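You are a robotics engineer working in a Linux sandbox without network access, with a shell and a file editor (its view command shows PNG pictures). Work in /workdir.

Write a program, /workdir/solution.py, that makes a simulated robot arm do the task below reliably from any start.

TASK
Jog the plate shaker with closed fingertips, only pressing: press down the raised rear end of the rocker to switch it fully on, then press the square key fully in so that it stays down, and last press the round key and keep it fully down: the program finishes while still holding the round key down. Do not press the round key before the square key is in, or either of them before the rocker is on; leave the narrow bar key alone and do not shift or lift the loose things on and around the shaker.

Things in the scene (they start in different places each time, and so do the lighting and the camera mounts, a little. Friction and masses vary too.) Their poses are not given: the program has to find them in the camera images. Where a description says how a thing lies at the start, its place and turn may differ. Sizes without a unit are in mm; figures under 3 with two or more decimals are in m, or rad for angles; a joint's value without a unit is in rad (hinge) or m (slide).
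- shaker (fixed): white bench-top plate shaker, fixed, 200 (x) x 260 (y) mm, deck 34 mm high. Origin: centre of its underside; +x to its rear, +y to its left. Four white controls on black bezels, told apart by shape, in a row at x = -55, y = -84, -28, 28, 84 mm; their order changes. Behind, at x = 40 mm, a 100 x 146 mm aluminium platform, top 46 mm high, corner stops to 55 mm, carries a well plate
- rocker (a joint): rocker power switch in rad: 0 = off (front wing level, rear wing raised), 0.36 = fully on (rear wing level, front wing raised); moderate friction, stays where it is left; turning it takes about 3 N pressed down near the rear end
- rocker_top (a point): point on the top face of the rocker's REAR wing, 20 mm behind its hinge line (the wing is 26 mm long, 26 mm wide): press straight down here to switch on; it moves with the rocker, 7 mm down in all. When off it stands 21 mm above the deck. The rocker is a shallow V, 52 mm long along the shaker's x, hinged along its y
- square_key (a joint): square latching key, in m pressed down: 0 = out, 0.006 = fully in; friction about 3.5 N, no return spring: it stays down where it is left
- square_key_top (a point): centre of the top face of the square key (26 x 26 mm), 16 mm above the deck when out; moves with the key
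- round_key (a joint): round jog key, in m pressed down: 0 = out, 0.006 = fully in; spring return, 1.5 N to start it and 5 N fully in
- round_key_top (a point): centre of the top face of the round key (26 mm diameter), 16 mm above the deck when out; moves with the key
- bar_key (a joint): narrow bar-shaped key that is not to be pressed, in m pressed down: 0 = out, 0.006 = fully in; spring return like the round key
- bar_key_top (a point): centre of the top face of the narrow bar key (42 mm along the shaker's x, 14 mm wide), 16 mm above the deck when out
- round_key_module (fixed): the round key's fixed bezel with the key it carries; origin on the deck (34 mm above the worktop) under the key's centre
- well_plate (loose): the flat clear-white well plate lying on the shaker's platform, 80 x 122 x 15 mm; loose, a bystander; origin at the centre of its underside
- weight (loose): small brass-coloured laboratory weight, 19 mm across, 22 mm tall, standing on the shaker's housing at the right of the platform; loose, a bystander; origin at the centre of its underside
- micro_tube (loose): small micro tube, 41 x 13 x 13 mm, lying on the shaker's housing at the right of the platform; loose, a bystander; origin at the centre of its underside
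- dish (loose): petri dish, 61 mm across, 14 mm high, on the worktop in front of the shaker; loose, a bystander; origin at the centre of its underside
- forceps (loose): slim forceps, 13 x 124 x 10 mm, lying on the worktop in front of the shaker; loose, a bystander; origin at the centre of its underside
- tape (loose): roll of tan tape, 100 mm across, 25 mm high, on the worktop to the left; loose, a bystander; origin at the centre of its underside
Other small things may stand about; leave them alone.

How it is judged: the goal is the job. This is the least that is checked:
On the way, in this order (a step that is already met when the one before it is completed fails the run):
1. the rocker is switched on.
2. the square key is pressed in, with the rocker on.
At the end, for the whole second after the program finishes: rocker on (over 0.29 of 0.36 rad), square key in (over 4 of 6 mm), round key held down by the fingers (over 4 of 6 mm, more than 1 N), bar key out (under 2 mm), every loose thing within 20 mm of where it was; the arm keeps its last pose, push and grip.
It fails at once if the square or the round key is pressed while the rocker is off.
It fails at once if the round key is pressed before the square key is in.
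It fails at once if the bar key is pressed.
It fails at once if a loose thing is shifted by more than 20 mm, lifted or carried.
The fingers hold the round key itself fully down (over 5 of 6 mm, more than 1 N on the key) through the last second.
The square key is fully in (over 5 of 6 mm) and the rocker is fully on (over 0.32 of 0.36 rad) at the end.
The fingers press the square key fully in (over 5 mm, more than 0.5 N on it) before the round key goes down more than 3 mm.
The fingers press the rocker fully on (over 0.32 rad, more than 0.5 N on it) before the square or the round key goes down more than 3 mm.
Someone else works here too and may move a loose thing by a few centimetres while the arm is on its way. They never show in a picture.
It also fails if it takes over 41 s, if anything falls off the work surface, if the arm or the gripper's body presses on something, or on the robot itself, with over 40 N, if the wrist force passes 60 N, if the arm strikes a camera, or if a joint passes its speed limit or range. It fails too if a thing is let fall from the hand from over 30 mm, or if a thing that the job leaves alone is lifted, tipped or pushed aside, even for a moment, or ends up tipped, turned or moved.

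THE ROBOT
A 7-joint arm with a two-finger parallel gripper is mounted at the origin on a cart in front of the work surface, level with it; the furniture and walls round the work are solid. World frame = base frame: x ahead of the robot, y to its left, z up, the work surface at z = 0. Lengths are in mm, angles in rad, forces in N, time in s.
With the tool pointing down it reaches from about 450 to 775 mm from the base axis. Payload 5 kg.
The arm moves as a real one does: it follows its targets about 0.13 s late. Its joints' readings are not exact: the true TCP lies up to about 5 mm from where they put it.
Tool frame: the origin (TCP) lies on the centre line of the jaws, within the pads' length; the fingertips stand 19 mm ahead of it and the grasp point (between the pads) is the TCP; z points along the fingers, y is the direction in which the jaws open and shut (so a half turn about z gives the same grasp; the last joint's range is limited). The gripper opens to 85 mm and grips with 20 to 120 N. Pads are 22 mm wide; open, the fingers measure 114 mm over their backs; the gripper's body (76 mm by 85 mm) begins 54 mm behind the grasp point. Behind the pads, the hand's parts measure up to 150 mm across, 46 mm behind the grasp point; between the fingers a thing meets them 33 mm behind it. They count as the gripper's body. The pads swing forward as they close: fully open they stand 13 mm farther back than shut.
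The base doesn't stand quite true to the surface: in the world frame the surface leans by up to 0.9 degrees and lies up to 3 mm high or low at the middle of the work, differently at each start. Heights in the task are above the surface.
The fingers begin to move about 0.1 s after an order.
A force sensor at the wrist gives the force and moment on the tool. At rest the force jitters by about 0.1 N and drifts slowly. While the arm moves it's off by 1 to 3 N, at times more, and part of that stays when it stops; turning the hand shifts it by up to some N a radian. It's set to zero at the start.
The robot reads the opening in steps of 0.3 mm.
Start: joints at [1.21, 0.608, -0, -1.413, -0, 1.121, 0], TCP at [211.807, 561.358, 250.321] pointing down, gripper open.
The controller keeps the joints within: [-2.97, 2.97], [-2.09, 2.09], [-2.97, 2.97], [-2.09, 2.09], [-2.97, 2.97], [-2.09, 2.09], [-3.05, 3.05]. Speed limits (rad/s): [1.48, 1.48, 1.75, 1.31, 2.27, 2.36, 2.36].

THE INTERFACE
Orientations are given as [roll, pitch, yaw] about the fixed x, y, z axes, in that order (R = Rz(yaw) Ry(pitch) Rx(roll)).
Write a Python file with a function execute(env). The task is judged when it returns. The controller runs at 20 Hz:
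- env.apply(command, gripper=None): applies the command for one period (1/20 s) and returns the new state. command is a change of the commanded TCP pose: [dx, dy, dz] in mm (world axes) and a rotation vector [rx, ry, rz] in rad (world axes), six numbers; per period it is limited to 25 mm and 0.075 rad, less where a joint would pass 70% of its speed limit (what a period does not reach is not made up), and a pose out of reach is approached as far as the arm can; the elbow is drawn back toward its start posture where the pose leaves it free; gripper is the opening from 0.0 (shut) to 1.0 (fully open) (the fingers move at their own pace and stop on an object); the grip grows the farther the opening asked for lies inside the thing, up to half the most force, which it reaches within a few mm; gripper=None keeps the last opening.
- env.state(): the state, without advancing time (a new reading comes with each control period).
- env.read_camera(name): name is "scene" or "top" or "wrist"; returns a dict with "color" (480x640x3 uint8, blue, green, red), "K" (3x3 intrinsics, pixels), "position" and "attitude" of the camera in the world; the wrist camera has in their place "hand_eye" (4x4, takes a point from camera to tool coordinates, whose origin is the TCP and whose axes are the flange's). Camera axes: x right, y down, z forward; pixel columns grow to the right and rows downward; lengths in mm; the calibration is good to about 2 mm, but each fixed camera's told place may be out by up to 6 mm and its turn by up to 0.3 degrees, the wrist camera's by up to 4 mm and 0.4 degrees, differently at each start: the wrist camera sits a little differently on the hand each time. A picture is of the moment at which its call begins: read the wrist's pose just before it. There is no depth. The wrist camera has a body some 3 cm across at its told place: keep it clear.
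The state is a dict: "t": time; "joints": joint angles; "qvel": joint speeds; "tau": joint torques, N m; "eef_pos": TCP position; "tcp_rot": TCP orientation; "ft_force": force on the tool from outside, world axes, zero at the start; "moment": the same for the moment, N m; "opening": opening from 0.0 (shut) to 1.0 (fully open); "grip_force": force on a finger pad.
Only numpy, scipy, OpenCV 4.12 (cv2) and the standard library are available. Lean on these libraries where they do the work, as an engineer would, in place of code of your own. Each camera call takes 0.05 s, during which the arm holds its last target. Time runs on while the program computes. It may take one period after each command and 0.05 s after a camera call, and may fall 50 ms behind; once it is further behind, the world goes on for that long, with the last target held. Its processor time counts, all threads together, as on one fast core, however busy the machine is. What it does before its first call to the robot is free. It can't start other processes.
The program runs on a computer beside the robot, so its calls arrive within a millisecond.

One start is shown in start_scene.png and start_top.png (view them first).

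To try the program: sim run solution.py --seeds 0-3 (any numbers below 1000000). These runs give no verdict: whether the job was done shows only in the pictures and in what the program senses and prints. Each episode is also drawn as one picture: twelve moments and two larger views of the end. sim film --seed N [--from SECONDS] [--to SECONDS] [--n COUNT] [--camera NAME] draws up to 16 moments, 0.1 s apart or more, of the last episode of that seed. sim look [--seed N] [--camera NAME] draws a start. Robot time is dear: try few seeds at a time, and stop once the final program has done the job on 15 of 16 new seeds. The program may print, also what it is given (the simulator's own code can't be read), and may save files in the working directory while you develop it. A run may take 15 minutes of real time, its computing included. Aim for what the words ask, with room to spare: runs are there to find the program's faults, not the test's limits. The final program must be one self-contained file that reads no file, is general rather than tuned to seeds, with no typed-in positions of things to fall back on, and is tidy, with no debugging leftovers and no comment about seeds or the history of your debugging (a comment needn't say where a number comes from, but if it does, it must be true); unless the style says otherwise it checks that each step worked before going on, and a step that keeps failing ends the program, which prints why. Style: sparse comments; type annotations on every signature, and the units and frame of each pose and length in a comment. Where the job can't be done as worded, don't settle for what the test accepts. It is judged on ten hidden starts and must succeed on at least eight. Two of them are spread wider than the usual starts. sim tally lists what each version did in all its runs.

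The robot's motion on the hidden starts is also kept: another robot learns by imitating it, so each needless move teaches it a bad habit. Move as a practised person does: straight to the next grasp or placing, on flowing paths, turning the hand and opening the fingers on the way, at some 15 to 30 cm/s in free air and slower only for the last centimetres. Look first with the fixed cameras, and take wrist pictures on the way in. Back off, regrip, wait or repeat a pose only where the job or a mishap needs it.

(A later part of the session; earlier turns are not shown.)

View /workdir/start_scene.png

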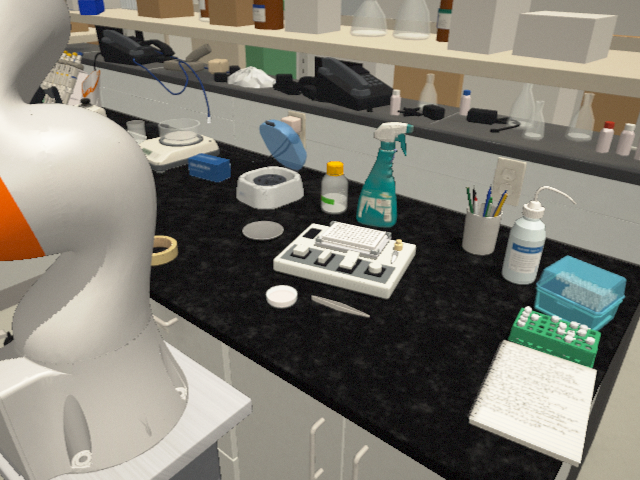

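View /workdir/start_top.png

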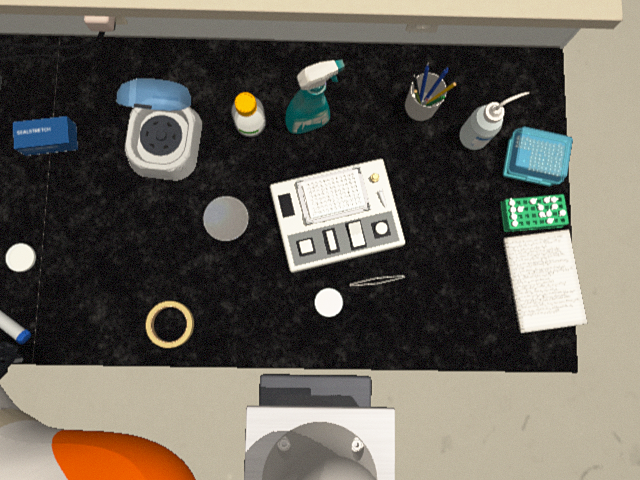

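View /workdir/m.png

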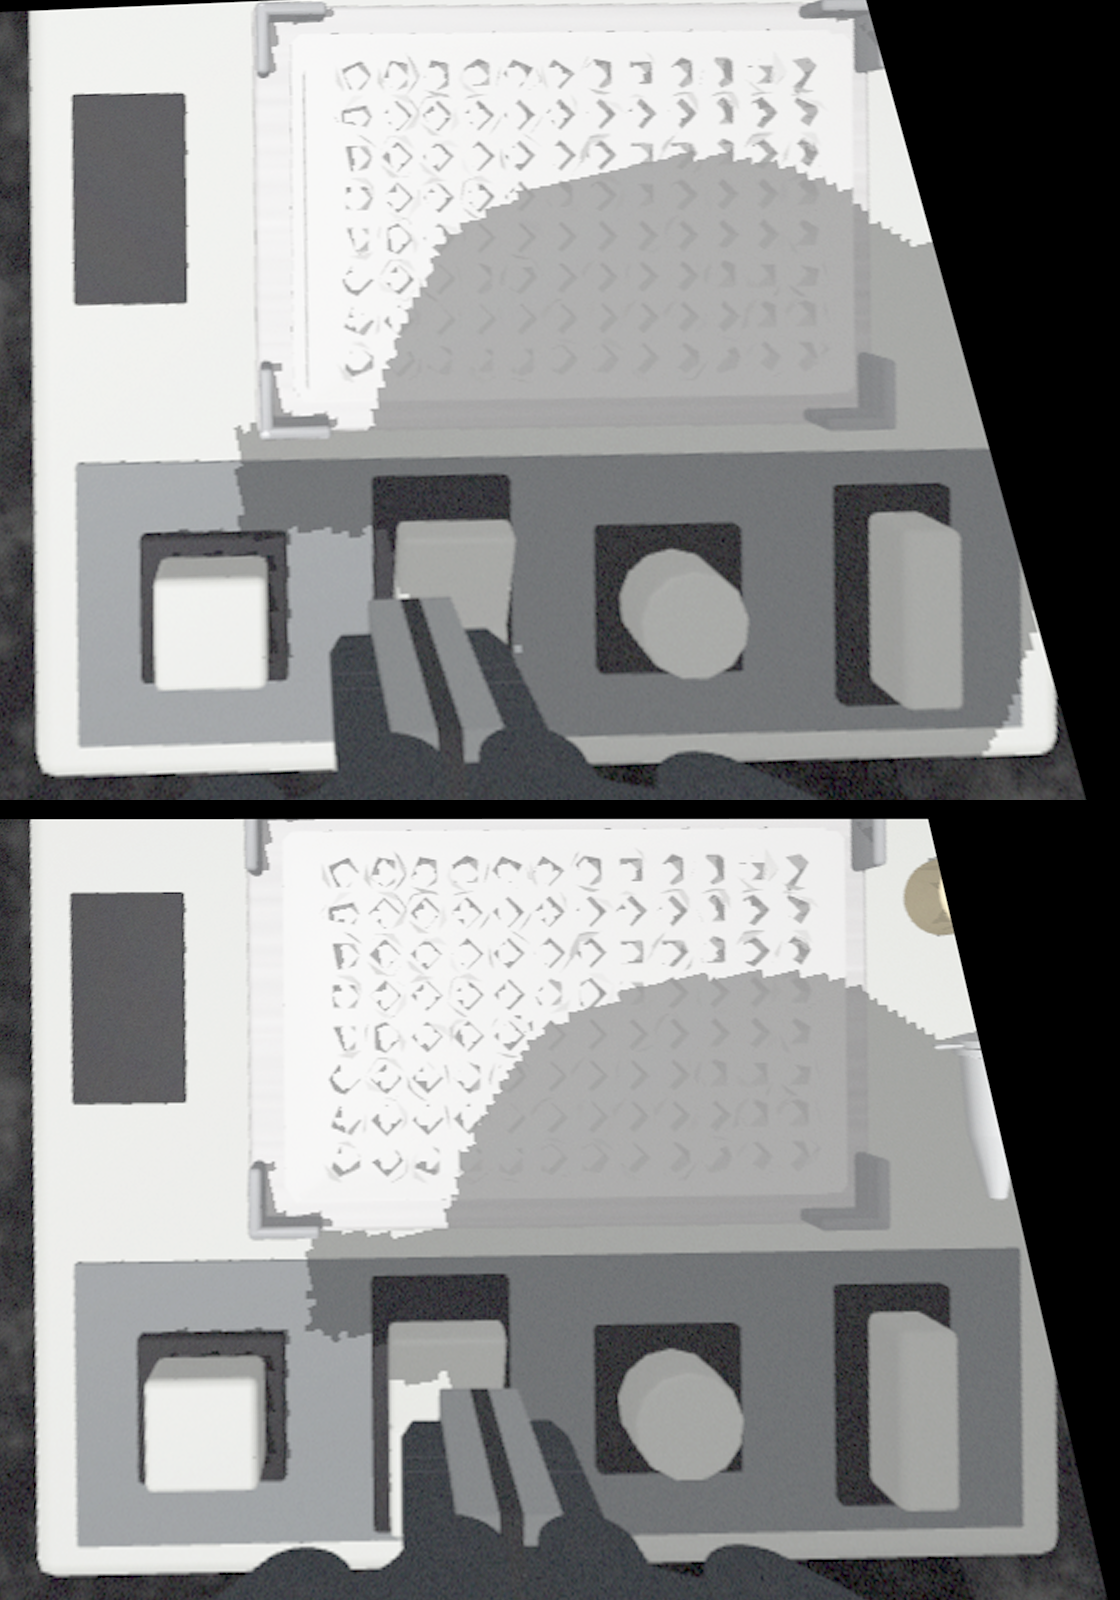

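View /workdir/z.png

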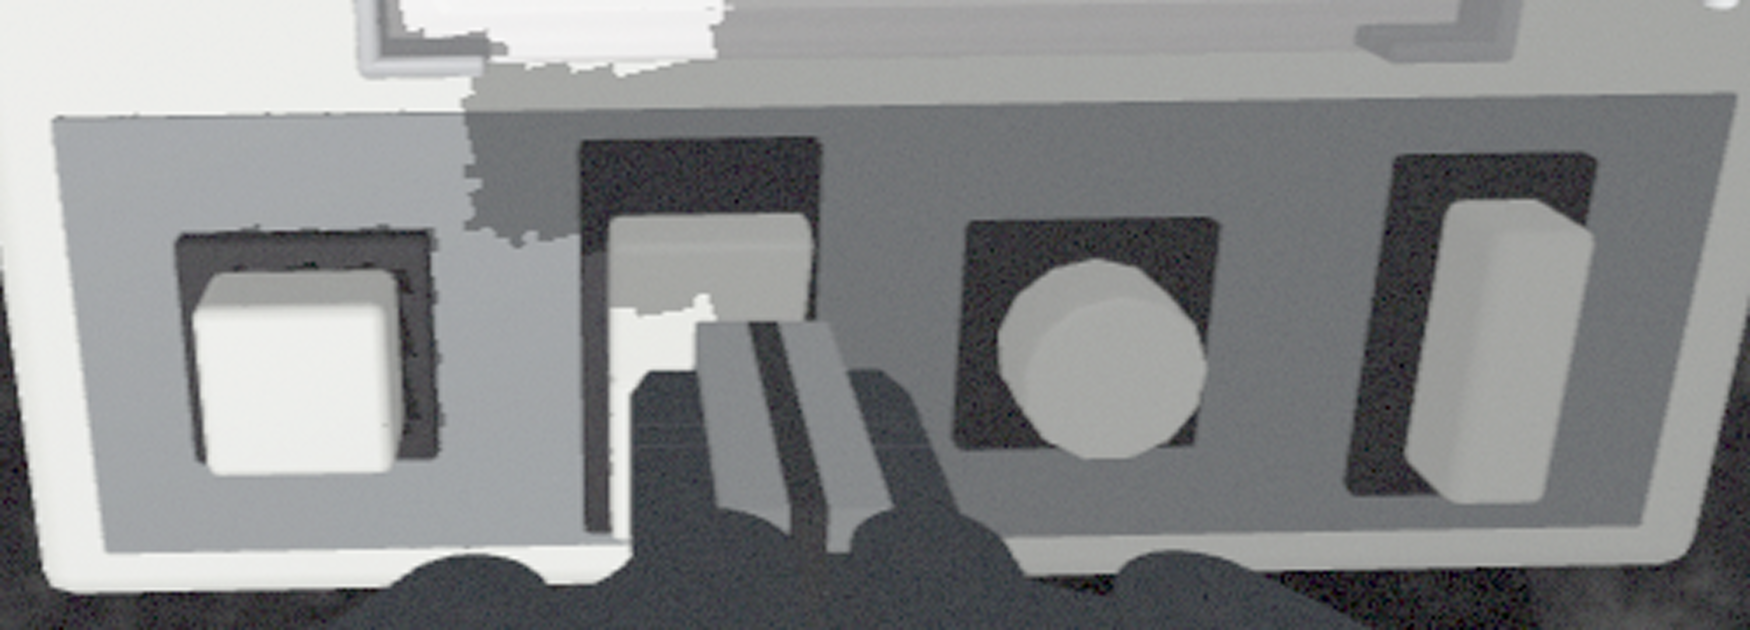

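```bash
cd /workdir; cat > solution.py <<'E'
"""Jog the plate shaker with closed fingertips: rocker on, square key in, round key held down.

Lengths are in mm, angles in rad, forces in N, times in s. Poses are 4x4 matrices. The world frame
is the robot's base frame; the shaker frame has x to its rear, y to its left, z up from its underside.
"""
from dataclasses import dataclass
from itertools import combinations
from typing import Any, Callable

import cv2
import numpy as np
from scipy.ndimage import map_coordinates
from scipy.optimize import least_squares, linear_sum_assignment
from scipy.spatial.transform import Rotation

cv2.setNumThreads(1)

DT = 0.05  # s, control period
UP = np.array([0.0, 0.0, 1.0])

# Shaker geometry: mm, shaker frame.
DECK_Z = 34.0
KEY_Z = 50.0
ROW_X = -55.0
SLOT_Y = np.array([-84.0, -28.0, 28.0, 84.0])
PANEL = (-55.0, 0.0, 70.0, 236.0)  # grey field under the controls: centre x, y, size x, y
DISPLAY = (46.0, 104.0, 52.0, 28.0)  # black window: centre x, y, size x, y
BEZEL_Z = 35.5  # where the outline of a low bezel is seen

# Hand and arm: mm.
TIP_AHEAD = 19.0  # TCP to fingertips, along tool z
WRIST_TO_TIP = 299.0  # wrist centre to fingertips, along tool z
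MIN_WRIST_RADIUS = 430.0  # from the base axis; keeps the elbow off its limit
HAND_OUTLINE = np.array([  # tool frame: covers the closed fingers in a wrist picture
    [18, -14, 19], [18, 14, 19], [18, 22, -8], [18, 45, -10], [18, 80, -40], [30, 80, -90],
    [30, -80, -90], [18, -80, -40], [18, -45, -10], [18, -22, -8]], float)

# Motion: mm/s, mm/s^2, mm.
CRUISE_SPEED = 280.0
ENTRY_SPEED = 30.0
SEEK_SPEED = 10.0
CREEP_SPEED = 3.0
ACCELERATION = 500.0
STANDOFF = 8.0  # above a control, where the guarded press takes over
LOOK_DISTANCES = (170.0, 70.0)  # path left to go at each wrist picture

# Pressing: N, N/mm.
TOUCH_FORCE = 1.7
STOP_FORCE = 9.0
HOLD_FORCE = 12.0
STOP_STIFFNESS = 35.0
ATTEMPTS = 3


@dataclass(frozen=True)
class Control:
    """Sizes and places in mm, shaker frame."""
    outline: tuple[float, float, float, float]  # seen from above: along x, along y, diagonal, root of area
    bezel: tuple[float, float]  # along x, along y
    press_x: float
    stop_z: float  # fingertip height with the control fully pressed
    travel: float  # of the flat fingertips, from first touch to the stop


CONTROLS = {
    "rocker": Control((52, 26, 52, 36.5), (64, 34), ROW_X + 20, DECK_Z + 14, 8.5),
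    "square key": Control((26, 26, 34, 26), (36, 36), ROW_X, DECK_Z + 10, 6.0),
    "round key": Control((26, 26, 26, 23), (36, 36), ROW_X, DECK_Z + 10, 6.0),
    "bar key": Control((42, 14, 37, 24.2), (54, 28), ROW_X, DECK_Z + 10, 6.0),
}


class StepFailed(Exception):
    pass


def make_pose(rotation: Rotation, position: np.ndarray) -> np.ndarray:
    """position: mm, in the pose's parent frame."""
    pose = np.eye(4)
    pose[:3, :3], pose[:3, 3] = rotation.as_matrix(), position
    return pose


def transform(pose: np.ndarray, points: np.ndarray) -> np.ndarray:
    """points: mm, from the pose's own frame to its parent frame."""
    return points @ pose[:3, :3].T + pose[:3, 3]


def project(intrinsics: np.ndarray, to_camera: np.ndarray, points: np.ndarray) -> np.ndarray:
    """Pixels of points (mm) in the frame that to_camera takes to the camera frame."""
    rays = transform(to_camera, points) @ intrinsics.T
    return rays[..., :2] / rays[..., 2:]


@dataclass
class Shaker:
    pose: np.ndarray  # shaker to world, mm
    slots: dict[str, float]  # y of each control: mm, shaker frame
    seen_close: bool = False
    height_fix: float = 0.0  # mm, world z: felt height minus seen height

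    def yaw(self) -> float:
        """rad, about world z."""
        return float(np.arctan2(self.pose[1, 0], self.pose[0, 0]))

    def stop_point(self, name: str) -> np.ndarray:
        """Fingertips with the control fully pressed: mm, world."""
        control = CONTROLS[name]
        local = np.array([control.press_x, self.slots[name], control.stop_z])
        return transform(self.pose, local) + self.height_fix * UP

    def entry_point(self, name: str) -> np.ndarray:
        """Fingertips where the guarded press begins: mm, world."""
        return self.stop_point(name) + (CONTROLS[name].travel + STANDOFF) * UP


# ---------------------------------------------------------------- top camera

def blob_outline(pixels: np.ndarray, axes: np.ndarray) -> list[float]:
    """A blob's measures as in Control.outline. pixels: mm, world xy; axes: shaker x, y as columns."""
    local = pixels @ axes
    diagonals = local @ np.array([[1, 1], [1, -1]]) / np.sqrt(2)
    return [*np.ptp(local, axis=0), np.ptp(diagonals, axis=0).mean(), np.sqrt(len(pixels))]


def control_rows(plan: np.ndarray, level: int) -> list[tuple[float, np.ndarray, np.ndarray, dict[str, float]]]:
    """Rows of four bright blobs spaced like the controls, in a plan of 1 mm pixels along world x, y.

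    Each is (shape misfit in mm, centre in plan mm, shaker x and y axes as columns, slots).
    """
    _, labels, stats, centres = cv2.connectedComponentsWithStats((plan > level).astype(np.uint8), connectivity=4)
    area = stats[:, cv2.CC_STAT_AREA]
    blobs = np.flatnonzero((area > 330) & (area < 1800) & (stats[:, 2:4].max(axis=1) < 70))
    expected = np.array([control.outline for control in CONTROLS.values()])
    rows = []
    for first, last in combinations(centres[blobs], 2):
        length = np.linalg.norm(last - first)
        if abs(length - np.ptp(SLOT_Y)) > 10:
            continue
        gaps = np.linalg.norm(np.linspace(first, last, 4)[:, None] - centres[blobs], axis=2)
        if gaps.min(axis=1).max() > 6:
            continue
        row = blobs[gaps.argmin(axis=1)]
        centre, left = centres[row].mean(axis=0), (last - first) / length
        axes = np.array([[left[1], left[0]], [-left[0], left[1]]])
        reach = np.outer(np.arange(50, 145, 5), axes[:, 0])
        behind, ahead = (map_coordinates(plan, (centre + side * reach).T[::-1], order=0).mean() for side in (1, -1))
        if behind < ahead:  # the white housing lies to the rear of the row
            axes, row = -axes, row[::-1]
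        outlines = []
        for blob in row:
            x, y, width, height = stats[blob, :4]
            outlines.append(blob_outline(np.argwhere(labels[y:y + height, x:x + width].T == blob), axes))
        misfit = np.linalg.norm(expected[:, None] - np.array(outlines), axis=2)
        kinds, places = linear_sum_assignment(misfit)
        rows.append((misfit[kinds, places].max(), centre, axes, dict(zip(CONTROLS, SLOT_Y[places]))))
    return rows


def find_shaker(picture: dict) -> Shaker | None:
    """The shaker's pose and the order of its controls, from a top camera picture."""
    corner, size = np.array([300.0, -600.0]), (550, 1200)  # mm, world xy: the area within reach
    camera = make_pose(Rotation.from_euler("xyz", picture["attitude"]), picture["position"])
    plane = np.column_stack([np.eye(3)[:, :2], np.append(corner, KEY_Z) - camera[:3, 3]])
    plan = cv2.warpPerspective(cv2.cvtColor(picture["color"], cv2.COLOR_BGR2GRAY),
                               picture["K"] @ camera[:3, :3].T @ plane, size,
                               flags=cv2.INTER_LINEAR | cv2.WARP_INVERSE_MAP)
    rows = [row for level in range(70, 230, 25) for row in control_rows(plan, level)]
    if not rows:
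        return None
    misfit, centre, axes, slots = min(rows, key=lambda row: row[0])
    if misfit > 5.0:
        return None
    origin = np.append(corner + centre - ROW_X * axes[:, 0], 0.0)
    return Shaker(make_pose(Rotation.from_euler("z", np.arctan2(axes[1, 0], axes[0, 0])), origin), slots)


# -------------------------------------------------------------- wrist camera

def deck_edges(slots: dict[str, float]) -> tuple[np.ndarray, np.ndarray]:
    """Points round the dark rectangles on the deck (mm, shaker frame) and their outward normals."""
    boxes = [(*PANEL, DECK_Z), (*DISPLAY, DECK_Z)]
    boxes += [(ROW_X, y, *CONTROLS[name].bezel, BEZEL_Z) for name, y in slots.items()]
    points, normals = [], []
    for x, y, size_x, size_y, z in boxes:
        for normal in np.array([[1, 0, 0], [-1, 0, 0], [0, 1, 0], [0, -1, 0]]):
            tangent, half = np.cross(UP, normal), np.array([size_x, size_y, 0]) / 2
            reach = abs(tangent @ half) - 3
            for along in np.linspace(-reach, reach, int(reach / 2) + 1):
                points.append([x, y, z] + normal * half + tangent * along)
                normals.append(normal)
    return np.array(points), np.array(normals, float)


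def refine_pose(shaker: Shaker, picture: dict, tool: np.ndarray) -> np.ndarray | None:
    """Shaker-to-world pose from the deck's edges in a wrist picture. tool: tool to world, mm."""
    intrinsics, from_world = picture["K"], np.linalg.inv(tool @ picture["hand_eye"])
    gray = cv2.cvtColor(picture["color"], cv2.COLOR_BGR2GRAY).astype(np.float32)
    shade = cv2.GaussianBlur(np.log(gray + 12), (0, 0), 1.0)  # log: the same contrast in light and shadow
    clear = np.zeros(gray.shape, np.uint8)
    clear[4:-4, 4:-4] = 1
    cv2.fillPoly(clear, [project(intrinsics, np.linalg.inv(picture["hand_eye"]), HAND_OUTLINE).astype(np.int32)], 0)
    points, normals = deck_edges(shaker.slots)

    def moved(change: np.ndarray) -> np.ndarray:
        """change: shift in mm and rotation vector in rad, shaker frame."""
        return shaker.pose @ make_pose(Rotation.from_rotvec(change[3:]), change[:3])

    def pixels(change: np.ndarray, local: np.ndarray) -> np.ndarray:
        return project(intrinsics, from_world @ moved(change), local)

    def sample(image: np.ndarray, where: np.ndarray) -> np.ndarray:
        return cv2.remap(image, where.astype(np.float32), None, cv2.INTER_LINEAR)

    def contrast(change: np.ndarray, local: np.ndarray, width: float) -> np.ndarray:
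        """Rise in brightness across each edge point, over +-width mm; zero where hidden."""
        outer, inner = pixels(change, local + width * normals), pixels(change, local - width * normals)
        return (sample(shade, outer) - sample(shade, inner)) * sample(clear, outer) * sample(clear, inner)

    change = np.zeros(6)
    steps = np.arange(-21.0, 22.0, 3.0)
    shifts = np.array([[x, y, 0] for x in steps for y in steps])
    change[:3] = shifts[contrast(change, points + shifts[:, None], 3.0).clip(-0.7, 0.7).sum(axis=1).argmax()]

    for search in (6.0, 3.0, 1.5):  # mm either side of the model's edge
        offsets = np.linspace(-search, search, 25)
        rise = contrast(change, points + offsets[:, None, None] * normals, 0.7)
        best = rise.argmax(axis=0)
        found = (rise.max(axis=0) > 0.2) & (best > 0) & (best < len(offsets) - 1)
        if found.sum() < 80:
            return None
        local, normal = points[found], normals[found]
        seen = pixels(change, local + offsets[best[found], None] * normal)
        across = (pixels(change, local + np.cross(UP, normal)) - pixels(change, local)) @ np.array([[0, 1], [-1, 0]])
        across /= np.linalg.norm(across, axis=1, keepdims=True)

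        def residuals(trial: np.ndarray) -> np.ndarray:
            lean = moved(trial)[:2, 2] / 0.01  # the shaker stands nearly level
            return np.concatenate([((pixels(trial, local) - seen) * across).sum(axis=1), lean])

        fit = least_squares(residuals, change, loss="cauchy", x_scale="jac", max_nfev=8)
        change = fit.x

    agree = np.abs(fit.fun[:-2]) < 1.5
    in_view = sample(clear, pixels(change, points)[None]).sum()
    pinned = min(np.abs(normal[agree, :2]).sum(axis=0))
    return moved(change) if agree.sum() > 0.6 * in_view and pinned >= 30 else None


# -------------------------------------------------------------------- motion

class Arm:
    """Steers the closed fingertips, pointing down."""

    def __init__(self, env: Any) -> None:
        self.env = env
        self.state = env.state()
        self.rotation = Rotation.from_euler("xyz", self.state["tcp_rot"])  # commanded, tool to world
        self.tip = self.measured_tip()  # commanded: mm, world
        self.yaw = float(self.state["tcp_rot"][2])  # commanded: rad, about world z

    def tool_pose(self) -> np.ndarray:
        """Measured, tool to world, mm."""
        return make_pose(Rotation.from_euler("xyz", self.state["tcp_rot"]), self.state["eef_pos"])

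    def measured_tip(self) -> np.ndarray:
        """mm, world."""
        return transform(self.tool_pose(), TIP_AHEAD * UP)

    def force_up(self) -> float:
        """N, world z."""
        return float(self.state["ft_force"][2])

    def step(self, tip: np.ndarray, yaw: float) -> None:
        """One period towards tip (mm, world) and yaw (rad); close to the base the hand leans outward."""
        radius = np.hypot(tip[0], tip[1])
        lean = np.arcsin(max(MIN_WRIST_RADIUS - radius, 0.0) / WRIST_TO_TIP)
        rotation = Rotation.from_rotvec(lean * np.cross(UP, tip) / radius) * Rotation.from_euler("xyz", [np.pi, 0, yaw])
        shift = tip - self.tip - TIP_AHEAD * (rotation.apply(UP) - self.rotation.apply(UP))
        self.state = self.env.apply([*shift, *(rotation * self.rotation.inv()).as_rotvec()], gripper=0.0)
        self.tip, self.yaw, self.rotation = tip, yaw, rotation

    def descend(self, distance: float) -> None:
        """One period; distance in mm, down world z."""
        self.step(self.tip - distance * UP, self.yaw)

    def look(self, shaker: Shaker) -> None:
        """Corrects the shaker's pose from one wrist picture, if that shows it well."""
        self.state = self.env.state()
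        pose = refine_pose(shaker, self.env.read_camera("wrist"), self.tool_pose())
        if pose is not None:
            shaker.pose, shaker.seen_close = pose, True


def bezier(knots: np.ndarray, u: np.ndarray) -> np.ndarray:
    """Points of a cubic curve, in the units and frame of its four knots."""
    u = np.asarray(u)[..., None]
    return (1 - u) ** 3 * knots[0] + 3 * u * (1 - u) ** 2 * knots[1] + 3 * u ** 2 * (1 - u) * knots[2] + u ** 3 * knots[3]


def sweep_path(start: np.ndarray, goal: np.ndarray) -> np.ndarray:
    """Round the base and down onto the goal from above: mm, world."""
    first, last = (np.array([np.hypot(p[0], p[1]), np.arctan2(p[1], p[0]), p[2]]) for p in (start, goal))
    knots = np.array([first, first + (last - first) * [0.5, 0.5, 0], last + 120 * UP, last])
    radius, bearing, height = bezier(knots, np.linspace(0, 1, 400)).T
    return np.column_stack([radius * np.cos(bearing), radius * np.sin(bearing), height])


def hop_path(start: np.ndarray, goal: np.ndarray) -> np.ndarray:
    """Straight up, over the controls between and straight down: mm, world."""
    crest = goal[2] + 30
    knots = np.array([start, [*start[:2], crest + 5], [*goal[:2], crest], goal])
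    return bezier(knots, np.linspace(0, 1, 400))


def follow(arm: Arm, path: np.ndarray, end_speed: float, aim: Callable[[], tuple[np.ndarray, float]],
           look: Callable[[], None] | None = None) -> None:
    """Runs along path (mm, world), easing its end onto aim(): a point (mm, world) and a yaw (rad)."""
    arc = np.concatenate([[0], np.cumsum(np.linalg.norm(np.diff(path, axis=0), axis=1))])
    bend = np.linalg.norm(np.gradient(np.gradient(path, arc, axis=0), arc, axis=0), axis=1)
    speed = np.minimum(CRUISE_SPEED, np.sqrt(2 * ACCELERATION / (bend + 1e-9)))
    speed[0], speed[-1] = 0.0, end_speed
    speed = np.sqrt((speed ** 2 + 2 * ACCELERATION * np.abs(arc[:, None] - arc)).min(axis=1))
    times = np.concatenate([[0], np.cumsum(2 * np.diff(arc) / (speed[1:] + speed[:-1]))])
    ticks = int(np.ceil(times[-1] / DT))
    looks = list(LOOK_DISTANCES) if look else []
    start_yaw, end_yaw, shift = arm.yaw, aim()[1], np.zeros(3)
    tick = 0
    while tick < ticks:
        tick += 1
        looking = bool(looks) and arc[-1] - np.interp(tick / ticks * times[-1], times, arc) < looks[0]
        # A picture holds the target for a period, so the step before it goes half a period further.
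        done = np.interp((tick + 0.5 * looking) / ticks * times[-1], times, arc)
        goal, yaw = aim()
        ease = max(0.25, 1 / (ticks - tick + 1))
        shift += ease * (goal - path[-1] - shift)
        end_yaw += ease * (yaw - end_yaw)
        turned = np.sin(np.pi / 2 * min(1.15 * done / arc[-1], 1.0))
        arm.step(np.array([np.interp(done, arc, axis) for axis in path.T]) + shift,
                 start_yaw + turned * (end_yaw - start_yaw))
        if looking:
            looks.pop(0)
            look()
            tick += 1


# ------------------------------------------------------------------ pressing

def press(arm: Arm, seen_stop: float, travel: float, stop_known: bool) -> tuple[float, float, float]:
    """Presses straight down to a hard stop expected at seen_stop (mm, world z), travel mm below first touch.

    Returns the heights of first touch and of the stop (mm, world z) and the unloaded force reading (N).
    """
    idle = [arm.force_up()]
    touch = None
    while arm.tip[2] > seen_stop - 8:
        height = arm.measured_tip()[2]
        stop = seen_stop if touch is None else touch - travel
        if stop_known:
            stop = max(stop, seen_stop)
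        slowest = CREEP_SPEED if touch is not None or stop_known else SEEK_SPEED
        margin = 0.5 if touch is not None or stop_known else 5.0
        arm.descend(DT * np.clip(5.0 * (arm.tip[2] - stop - margin), slowest, ENTRY_SPEED))
        zero = float(np.median(idle[-6:]))
        force = arm.force_up() - zero
        if force < TOUCH_FORCE / 2 or (touch is None and force < TOUCH_FORCE):
            touch = None
            idle.append(arm.force_up())
        elif touch is None:
            touch = height
        if force > STOP_FORCE:
            return touch, arm.measured_tip()[2], zero
    raise StepFailed("the fingers met no stop where the control was seen")


def hold(arm: Arm, zero: float) -> None:
    """Settles the push on HOLD_FORCE. zero: unloaded force reading, N."""
    arm.descend(arm.tip[2] - arm.measured_tip()[2] + HOLD_FORCE / STOP_STIFFNESS / 2)
    steady = 0
    for _ in range(40):
        error = HOLD_FORCE - (arm.force_up() - zero)
        steady = steady + 1 if abs(error) < 2.5 else 0
        if steady == 5:
            return
        arm.descend(np.clip(0.2 * error / STOP_STIFFNESS, -SEEK_SPEED * DT, CREEP_SPEED * DT))
    raise StepFailed("the push on the round key would not settle")


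def look_again(arm: Arm, shaker: Shaker, name: str) -> None:
    """Backs off for a fresh wrist picture and returns to the control."""
    def lookout() -> tuple[np.ndarray, float]:
        return shaker.entry_point(name) + 70 * UP, shaker.yaw()

    follow(arm, np.linspace(arm.tip, lookout()[0], 100), 0.0, lookout)
    arm.look(shaker)
    follow(arm, np.linspace(arm.tip, shaker.entry_point(name), 100), ENTRY_SPEED,
           lambda: (shaker.entry_point(name), shaker.yaw()))


def operate(arm: Arm, shaker: Shaker, name: str, first: bool) -> float:
    """Moves to a control and presses it fully in. Returns the unloaded force reading, N."""
    def aim() -> tuple[np.ndarray, float]:
        return shaker.entry_point(name), shaker.yaw()

    if first:
        follow(arm, sweep_path(arm.tip, aim()[0]), ENTRY_SPEED, aim, lambda: arm.look(shaker))
    else:
        follow(arm, hop_path(arm.tip, aim()[0]), ENTRY_SPEED, aim)

    travel, top, problem = CONTROLS[name].travel, -np.inf, "the wrist camera cannot make out the shaker"
    for attempt in range(ATTEMPTS):
        if attempt:
            look_again(arm, shaker, name)
        if not shaker.seen_close:
            continue
        expected = shaker.stop_point(name)[2]
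        touch, stop, zero = press(arm, expected, travel, stop_known=not first)
        top = max(top, touch)
        if top - stop > 0.65 * travel and abs(stop - expected) < (8.0 if first else 2.5):
            shaker.height_fix += stop - expected
            print(f"{name}: pressed {top - stop:.1f} mm to its stop")
            return zero
        arm.descend(arm.tip[2] - stop - 0.5)
        problem = f"it gave {top - stop:.1f} mm and stopped {stop - expected:+.1f} mm from the expected height"
    raise StepFailed(f"{name} not pressed: {problem}")


def execute(env: Any) -> None:
    try:
        shaker = next(filter(None, (find_shaker(env.read_camera("top")) for _ in range(ATTEMPTS))), None)
        if shaker is None:
            raise StepFailed("the top camera does not show the shaker's four controls")
        arm = Arm(env)
        operate(arm, shaker, "rocker", first=True)
        operate(arm, shaker, "square key", first=False)
        hold(arm, operate(arm, shaker, "round key", first=False))
    except StepFailed as failure:
        print(f"Stopped: {failure}")
E
for s in $(seq 40 159); do p=$(sim look --seed $s --camera top | awk '{print $2}'); mv $p looks/top_$s.png; done
cat > t.py <<'E'
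import pickle,glob,time,cv2,numpy as np
import solution as S
from scipy.spatial.transform import Rotation as Ro
c,rec,log,_=pickle.load(open(sorted(glob.glob('data/h_*'))[0],'rb'))
sh=S.find_shaker(c); print(sh)
for s,w in rec:
    t=time.process_time()
    P=S.refine_pose(sh,w,S.make_pose(Ro.from_euler('xyz',s['tcp_rot']),s['eef_pos']))
    print(s['t'],round(time.process_time()-t,3),None if P is None else (np.round(S.Shaker(P,sh.slots).stop_point('rocker'),2),np.round(Ro.from_matrix(P[:3,:3]).as_euler('xyz',degrees=True),2)))
im=rec[7][1]['color'].copy();w=rec[7][1]
cv2.polylines(im,[S.project(w['K'],np.linalg.inv(w['hand_eye']),S.HAND_OUTLINE).astype(np.int32)],True,(0,0,255))
s=rec[7][0];T=S.make_pose(Ro.from_euler('xyz',s['tcp_rot']),s['eef_pos']);P=S.refine_pose(sh,w,T)
for q in S.project(w['K'],np.linalg.inv(T@w['hand_eye'])@P,S.deck_edges(sh.slots)[0]): cv2.circle(im,tuple(np.round(q).astype(int).tolist()),1,(0,255,0))
cv2.imwrite('z.png',cv2.resize(im,None,fx=2,fy=2))
orig=S.control_rows; acc=[]
def cr(p,l):
    r=orig(p,l); acc.extend(r); return r
S.control_rows=cr; res=[]
for k in range(160):
    acc.clear(); t=time.process_time()
    r=S.find_shaker({**c,'color':cv2.imread(f'looks/top_{k}.png')})
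    if r is None: print(k,'FAIL',[a[0] for a in acc]); continue
    good=[a for a in acc if a[0]<5]
    if any(a[3]!=r.slots for a in good): print(k,'disagree')
    rs=[np.hypot(*r.stop_point(n)[:2]) for n in r.slots]
    res.append((k,min(a[0] for a in acc),len(good),time.process_time()-t,*r.pose[:2,3],r.yaw(),min(rs),max(rs)))
res=np.array(res);np.set_printoptions(suppress=True,precision=2,linewidth=150);print(res.min(0),res.max(0),res[res.argmin(0),0],res[res.argmax(0),0],sep='\n')
E
python3 t.py
```

View /workdir/z.png

```text
Shaker(pose=array([[ 9.76824218e-01,  2.14043096e-01,  0.00000000e+00,
         4.89752505e+02],
       [-2.14043096e-01,  9.76824218e-01, -0.00000000e+00,
        -1.22698760e+02],
       [-0.00000000e+00,  0.00000000e+00,  1.00000000e+00,
         0.00000000e+00],
       [ 0.00000000e+00,  0.00000000e+00,  0.00000000e+00,
         1.00000000e+00]]), slots={'rocker': np.float64(28.0), 'square key': np.float64(84.0), 'round key': np.float64(-28.0), 'bar key': np.float64(-84.0)}, seen_close=False, height_fix=0.0)
2.15 0.024 None
2.45 0.042 (array([456.73, -87.04,  48.76]), array([  0.4 ,   0.2 , -11.82]))
2.75 0.037 (array([457.15, -86.19,  49.97]), array([ -0.13,  -0.19, -11.48]))
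3.05 0.045 (array([457.39, -85.44,  50.62]), array([ 5.000e-01,  1.000e-02, -1.158e+01]))
3.35 0.048 (array([457.82, -84.85,  51.51]), array([  0.45,   0.19, -11.56]))
3.65 0.053 (array([458.13, -84.69,  52.14]), array([  0.56,   0.44, -11.58]))
3.95 0.046 (array([458.31, -84.76,  52.53]), array([  0.65,   0.28, -11.6 ]))
4.4 0.043 (array([458.31, -84.76,  52.55]), array([  0.63,   0.24, -11.6 ]))
7.45 0.049 (array([457.25, -84.25,  49.73]), array([  1.64,  -0.76, -12.12]))
8.25 0.046 (array([458.43, -84.85,  52.74]), array([  0.48,   0.39, -11.55]))
[   0.      0.82    1.      0.04  470.77 -219.11   -0.74  414.08  456.06]
[159.     4.97   5.     0.07 654.26 163.33   0.84 610.72 652.09]
[  0.  28.  31.  31.  68. 149. 118.  80.  68.]
[159.  31.  23. 152. 135.  12. 115.  46. 135.]
```

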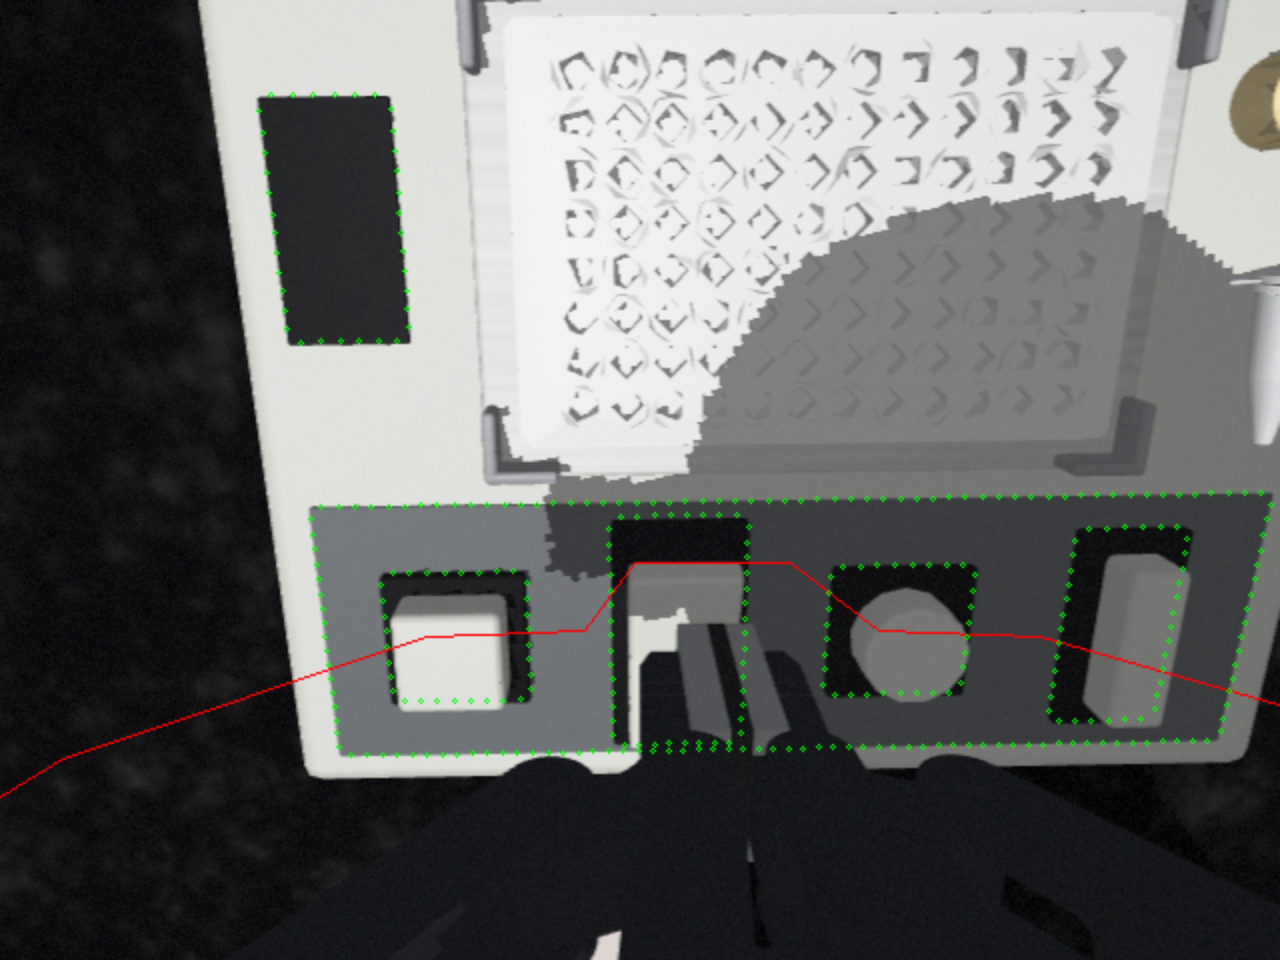

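```bash
cd /workdir; cat >> t.py <<'E'
o=np.argsort(-res[:,1])[:6]; print(res[o])
ims=[]
for k in res[o,0].astype(int):
    im=cv2.imread(f'looks/top_{k}.png'); r=S.find_shaker({**c,'color':im})
    u,v=S.project(c['K'],np.linalg.inv(S.make_pose(Ro.from_euler('xyz',c['attitude']),c['position'])),S.transform(r.pose,np.array([-50,0,40.]))).astype(int)
    ims.append(cv2.resize(im[v-45:v+45,u-70:u+70],None,fx=4.5,fy=4.5,interpolation=cv2.INTER_CUBIC))
cv2.imwrite('m.png',np.vstack([np.hstack(ims[:3]),np.hstack(ims[3:])]))
E
python3 t.py | tail -6
```

View /workdir/m.png

```text
[[  31.      4.97    1.      0.06  575.57 -198.79   -0.05  536.52  605.73]
 [  43.      4.59    1.      0.04  553.17 -171.96    0.33  486.78  592.57]
 [ 111.      4.42    2.      0.06  598.49  -55.78    0.23  525.79  583.97]
 [  75.      3.88    1.      0.06  576.7   -17.03    0.68  481.35  611.18]
 [  22.      3.59    2.      0.04  582.82  -53.33    0.58  491.04  616.16]
 [ 142.      3.28    2.      0.06  541.42  -87.41    0.54  453.32  581.93]]
```

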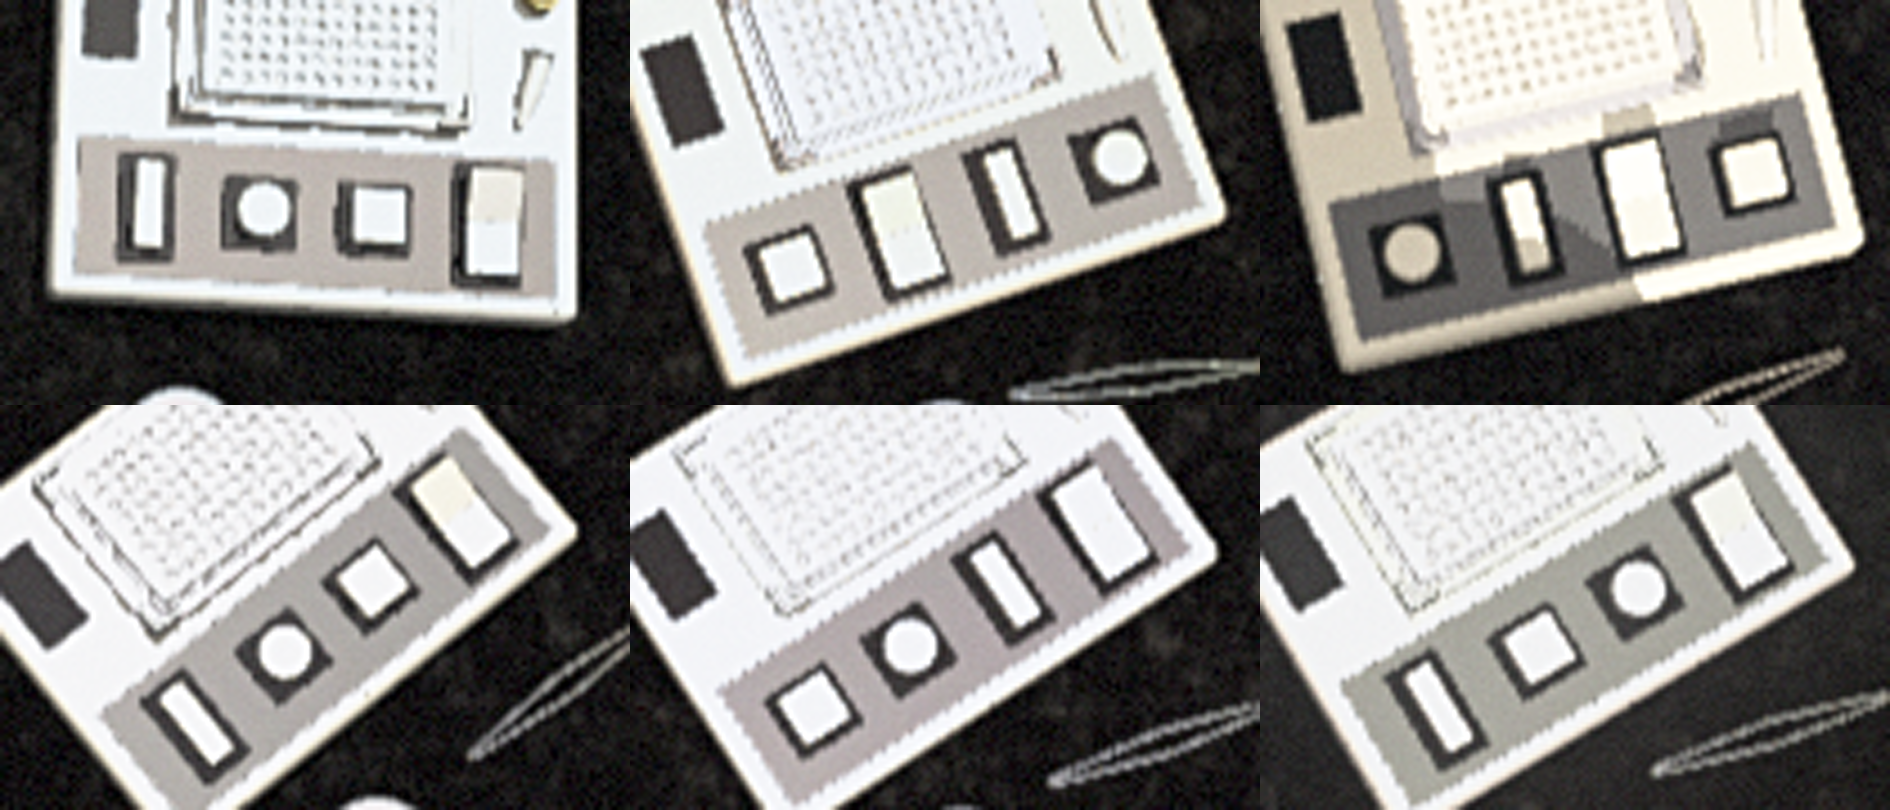

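```bash
cd /workdir; python3 - <<'E'
s=open('solution.py').read()
a=s.index('def blob_outline'); b=s.index('# -------------------------------------------------------------- wrist')
s=s[:a]+'''def control_blobs(plan: np.ndarray) -> tuple[np.ndarray, np.ndarray]:
    """Bright blobs shaped like a control, at any of several grey levels, in a plan of 1 mm pixels.

    Returns their centres (mm, plan) and each one's misfit (mm) to each control's outline.
    """
    expected = np.array([control.outline for control in CONTROLS.values()])
    centres, misfits = [], []
    for level in range(60, 240, 20):
        _, labels, stats, centroids = cv2.connectedComponentsWithStats((plan > level).astype(np.uint8), connectivity=4)
        area = stats[:, cv2.CC_STAT_AREA]
        for blob in np.flatnonzero((area > 330) & (area < 1800) & (stats[:, 2:4].max(axis=1) < 70)):
            x, y, width, height = stats[blob, :4]
            pixels = cv2.findNonZero((labels[y:y + height, x:x + width] == blob).astype(np.uint8))[:, 0]
            _, sides, degrees = cv2.minAreaRect(pixels)
            turns = np.radians([degrees + 45, degrees - 45])
            diagonal = np.ptp(pixels @ [np.cos(turns), np.sin(turns)], axis=0).mean()
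            misfit = np.linalg.norm(expected - [max(sides), min(sides), diagonal, np.sqrt(area[blob])], axis=1)
            if misfit.min() < MAX_MISFIT:
                centres.append(centroids[blob])
                misfits.append(misfit)
    return np.array(centres), np.array(misfits)


def find_shaker(picture: dict) -> Shaker | None:
    """The shaker's pose and the order of its controls, from a top camera picture."""
    corner, size = np.array([300.0, -550.0]), (520, 1100)  # mm, world xy: the area within reach
    camera = make_pose(Rotation.from_euler("xyz", picture["attitude"]), picture["position"])
    plane = np.column_stack([np.eye(3)[:, :2], np.append(corner, KEY_Z) - camera[:3, 3]])
    plan = cv2.warpPerspective(cv2.cvtColor(picture["color"], cv2.COLOR_BGR2GRAY),
                               picture["K"] @ camera[:3, :3].T @ plane, size,
                               flags=cv2.INTER_LINEAR | cv2.WARP_INVERSE_MAP)
    centres, misfits = control_blobs(plan)

    rows = []
    for first, last in combinations(centres, 2):
        if abs(np.linalg.norm(last - first) - np.ptp(SLOT_Y)) > 10:
            continue
        gaps = np.linalg.norm(np.linspace(first, last, 4)[:, None] - centres, axis=2)
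        cost = np.where(gaps[..., None] < 6, misfits, 1e3).min(axis=1).T
        kinds, places = linear_sum_assignment(cost)
        if cost[kinds, places].max() < MAX_MISFIT:
            rows.append((cost[kinds, places].sum() + gaps.min(axis=1).sum(), first, last, places))
    if not rows:
        return None
    _, first, last, places = min(rows, key=lambda row: row[0])

    middle, left = (first + last) / 2, (last - first) / np.linalg.norm(last - first)
    rear, slot_y = np.array([left[1], -left[0]]), SLOT_Y[places]
    reach = np.outer(np.arange(50, 145, 5), rear)
    behind, ahead = (map_coordinates(plan, (middle + side * reach).T[::-1], order=0).mean() for side in (1, -1))
    if behind < ahead:  # the white housing lies to the rear of the row
        rear, slot_y = -rear, -slot_y
    origin = np.append(corner + middle - ROW_X * rear, 0.0)
    return Shaker(make_pose(Rotation.from_euler("z", np.arctan2(rear[1], rear[0])), origin), dict(zip(CONTROLS, slot_y)))


'''+s[b:]
s=s.replace('''BEZEL_Z = 35.5  # where the outline of a low bezel is seen
''','''BEZEL_Z = 35.5  # where the outline of a low bezel is seen
MAX_MISFIT = 7.0  # between a blob's outline and a control's
''')
s=s.replace("seen from above: along x, along y, diagonal, root of area","from above: length, width, extent at 45 degrees, root of area")
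s=s.replace('''    [18, -14, 19], [18, 14, 19], [18, 22, -8], [18, 45, -10], [18, 80, -40], [30, 80, -90],
    [30, -80, -90], [18, -80, -40], [18, -45, -10], [18, -22, -8]], float)''','''    [14, -14, 19], [14, 14, 19], [14, 22, -16], [14, 44, -19], [14, 80, -52], [14, 80, -90],
    [14, -80, -90], [14, -80, -52], [14, -44, -19], [14, -22, -16]], float)''')
s=s.replace("rise.max(axis=0) > 0.2","rise.max(axis=0) > 0.12")
open('solution.py','w').write(s)
t=open('t.py').read()
t=t[:t.index('orig=S.control_rows')]+'''
res=[]
for k in range(160):
    t=time.process_time()
    cb=S.control_blobs; keep=[]
    def f(p): keep.extend(cb(p)); return keep
    S.control_blobs=f
    r=S.find_shaker({**c,'color':cv2.imread(f'looks/top_{k}.png')}); S.control_blobs=cb
    t=time.process_time()-t
    if r is None: print(k,'FAIL'); continue
    C=np.array([keep[1][np.linalg.norm(keep[0]+[300,-550]-S.transform(r.pose,np.array([-55,y,0]))[:2],axis=1)<6].min(0) for y in r.slots.values()])
    res.append((k,np.diag(C).max(),C[1,2]+C[2,1]-C[1,1]-C[2,2],t,r.yaw()))
res=np.array(res);np.set_printoptions(suppress=True,precision=2,linewidth=150);print(res.min(0),res.max(0),res[res.argmin(0),0],res[res.argmax(0),0],sep='\\n')
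'''
open('t.py','w').write(t)
E
python3 t.py | tail -14
cat > tail.py <<'E'


import pickle as _pk, time as _tm
_execute = execute
class _Spy:
    def __init__(s, env): s.env, s.log, s.pics = env, [], []
    def state(s): return s.env.state()
    def apply(s, c, gripper=None):
        st = s.env.apply(c, gripper); s.log.append((np.array(c), st)); return st
    def read_camera(s, n):
        st = s.env.state(); p = s.env.read_camera(n); s.pics.append((n, st, p)); return p
_press, _refine = press, refine_pose
def press(arm, seen, travel, stop_known):
    r = _press(arm, seen, travel, stop_known)
    print('  t %.2f touch %.1f stop %.1f stop-expected %+.1f zero %.1f F %.1f xyerr %s' % (arm.state['t'], r[0], r[1], r[1]-seen, r[2], arm.force_up(), np.round(arm.measured_tip()-arm.tip,1)[:2]))
    return r
def refine_pose(sh, pic, tool):
    P = _refine(sh, pic, tool)
    print('  look z %.0f' % tool[2,3], None if P is None else np.round(Shaker(P, sh.slots).stop_point('rocker')-sh.stop_point('rocker'),1))
    return P
def execute(env):
    spy = _Spy(env); _execute(spy)
    print('end t', env.state()['t'], 'F', np.round(env.state()['ft_force'],1), 'maxjoint', np.round(np.abs([l[1]['joints'] for l in spy.log]).max(0),2))
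    spy.read_camera('wrist')
    _pk.dump((spy.log, spy.pics), open('/workdir/data/r_%d.pkl' % _tm.time_ns(), 'wb'))
E
cat solution.py tail.py > dev.py; sim run dev.py --seeds 1-2
```

View /workdir/z.png

```text
2.15 0.023 None
2.45 0.045 (array([456.77, -87.1 ,  48.71]), array([  0.44,   0.17, -11.76]))
2.75 0.04 (array([457.11, -86.14,  49.83]), array([  0.11,  -0.17, -11.52]))
3.05 0.039 (array([457.4 , -85.44,  50.65]), array([  0.5 ,   0.05, -11.58]))
3.35 0.039 (array([457.86, -84.89,  51.64]), array([  0.58,   0.27, -11.59]))
3.65 0.041 (array([458.12, -84.79,  52.27]), array([  0.74,   0.37, -11.62]))
3.95 0.044 (array([458.33, -84.86,  52.67]), array([  0.76,   0.23, -11.64]))
4.4 0.042 (array([458.37, -84.92,  52.79]), array([  0.8 ,   0.19, -11.66]))
7.45 0.04 (array([457.83, -84.5 ,  51.06]), array([  1.14,  -0.14, -11.87]))
8.25 0.044 (array([458.44, -85.04,  52.91]), array([  0.76,   0.38, -11.63]))
[ 0.    0.81  8.86  0.06 -0.74]
[159.     4.49  13.12   0.08   0.84]
[  0.  14.  90.  14. 118.]
[159.  31. 120.  67. 115.]
seed 1: ran (10.7 s)
  peaks (forces smoothed over 0.04 s; joint_speed as a share of its limit): {'wrist_N': 13.66, 'joint_speed': 0.38}
  printed:
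      look z 200 [ 2.3 -0.1  2.8]
      look z 162 [0.5 0.  0.6]
      t 4.60 touch 59.3 stop 50.3 stop-expected -1.2 zero -0.2 F 9.0 xyerr [0.4 0.1]
    rocker: pressed 9.0 mm to its stop
      t 7.10 touch 54.0 stop 46.7 stop-expected -0.2 zero -0.1 F 9.7 xyerr [-0.  0.]
    square key: pressed 7.3 mm to its stop
      t 9.10 touch 52.3 stop 46.6 stop-expected +0.0 zero 0.3 F 9.5 xyerr [-0.  0.]
    round key: pressed 5.7 mm to its stop
    end t 9.35 F [-3.5 -0.2 11.3] maxjoint [1.21 0.68 0.22 1.99 0.18 1.12 0.36]
seed 2: ran (11.1 s)
  peaks (forces smoothed over 0.04 s; joint_speed as a share of its limit): {'wrist_N': 14.42, 'joint_speed': 0.42}
  printed:
      look z 188 [-5.   1.9 -2.2]
      look z 152 [ 0.7  0.1 -0.2]
      t 5.20 touch 55.4 stop 46.9 stop-expected +1.4 zero -0.0 F 11.9 xyerr [ 0.4 -0.2]
    rocker: pressed 8.4 mm to its stop
      t 7.50 touch 50.7 stop 43.6 stop-expected -0.0 zero -0.2 F 10.6 xyerr [0.1 0. ]
    square key: pressed 7.1 mm to its stop
      t 9.45 touch 49.7 stop 44.3 stop-expected +0.3 zero -0.3 F 11.7 xyerr [0.1 0.1]
    round key: pressed 5.4 mm to its stop
    end t 9.75 F [-3.   0.8 10.4] maxjoint [1.21 0.78 0.34 1.81 0.24 1.12 0.59]
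seed 1 drawn, picture: /workdir/pics/film_4_1.png
seed 2 drawn, picture: /workdir/pics/film_4_2.png
2 run
```

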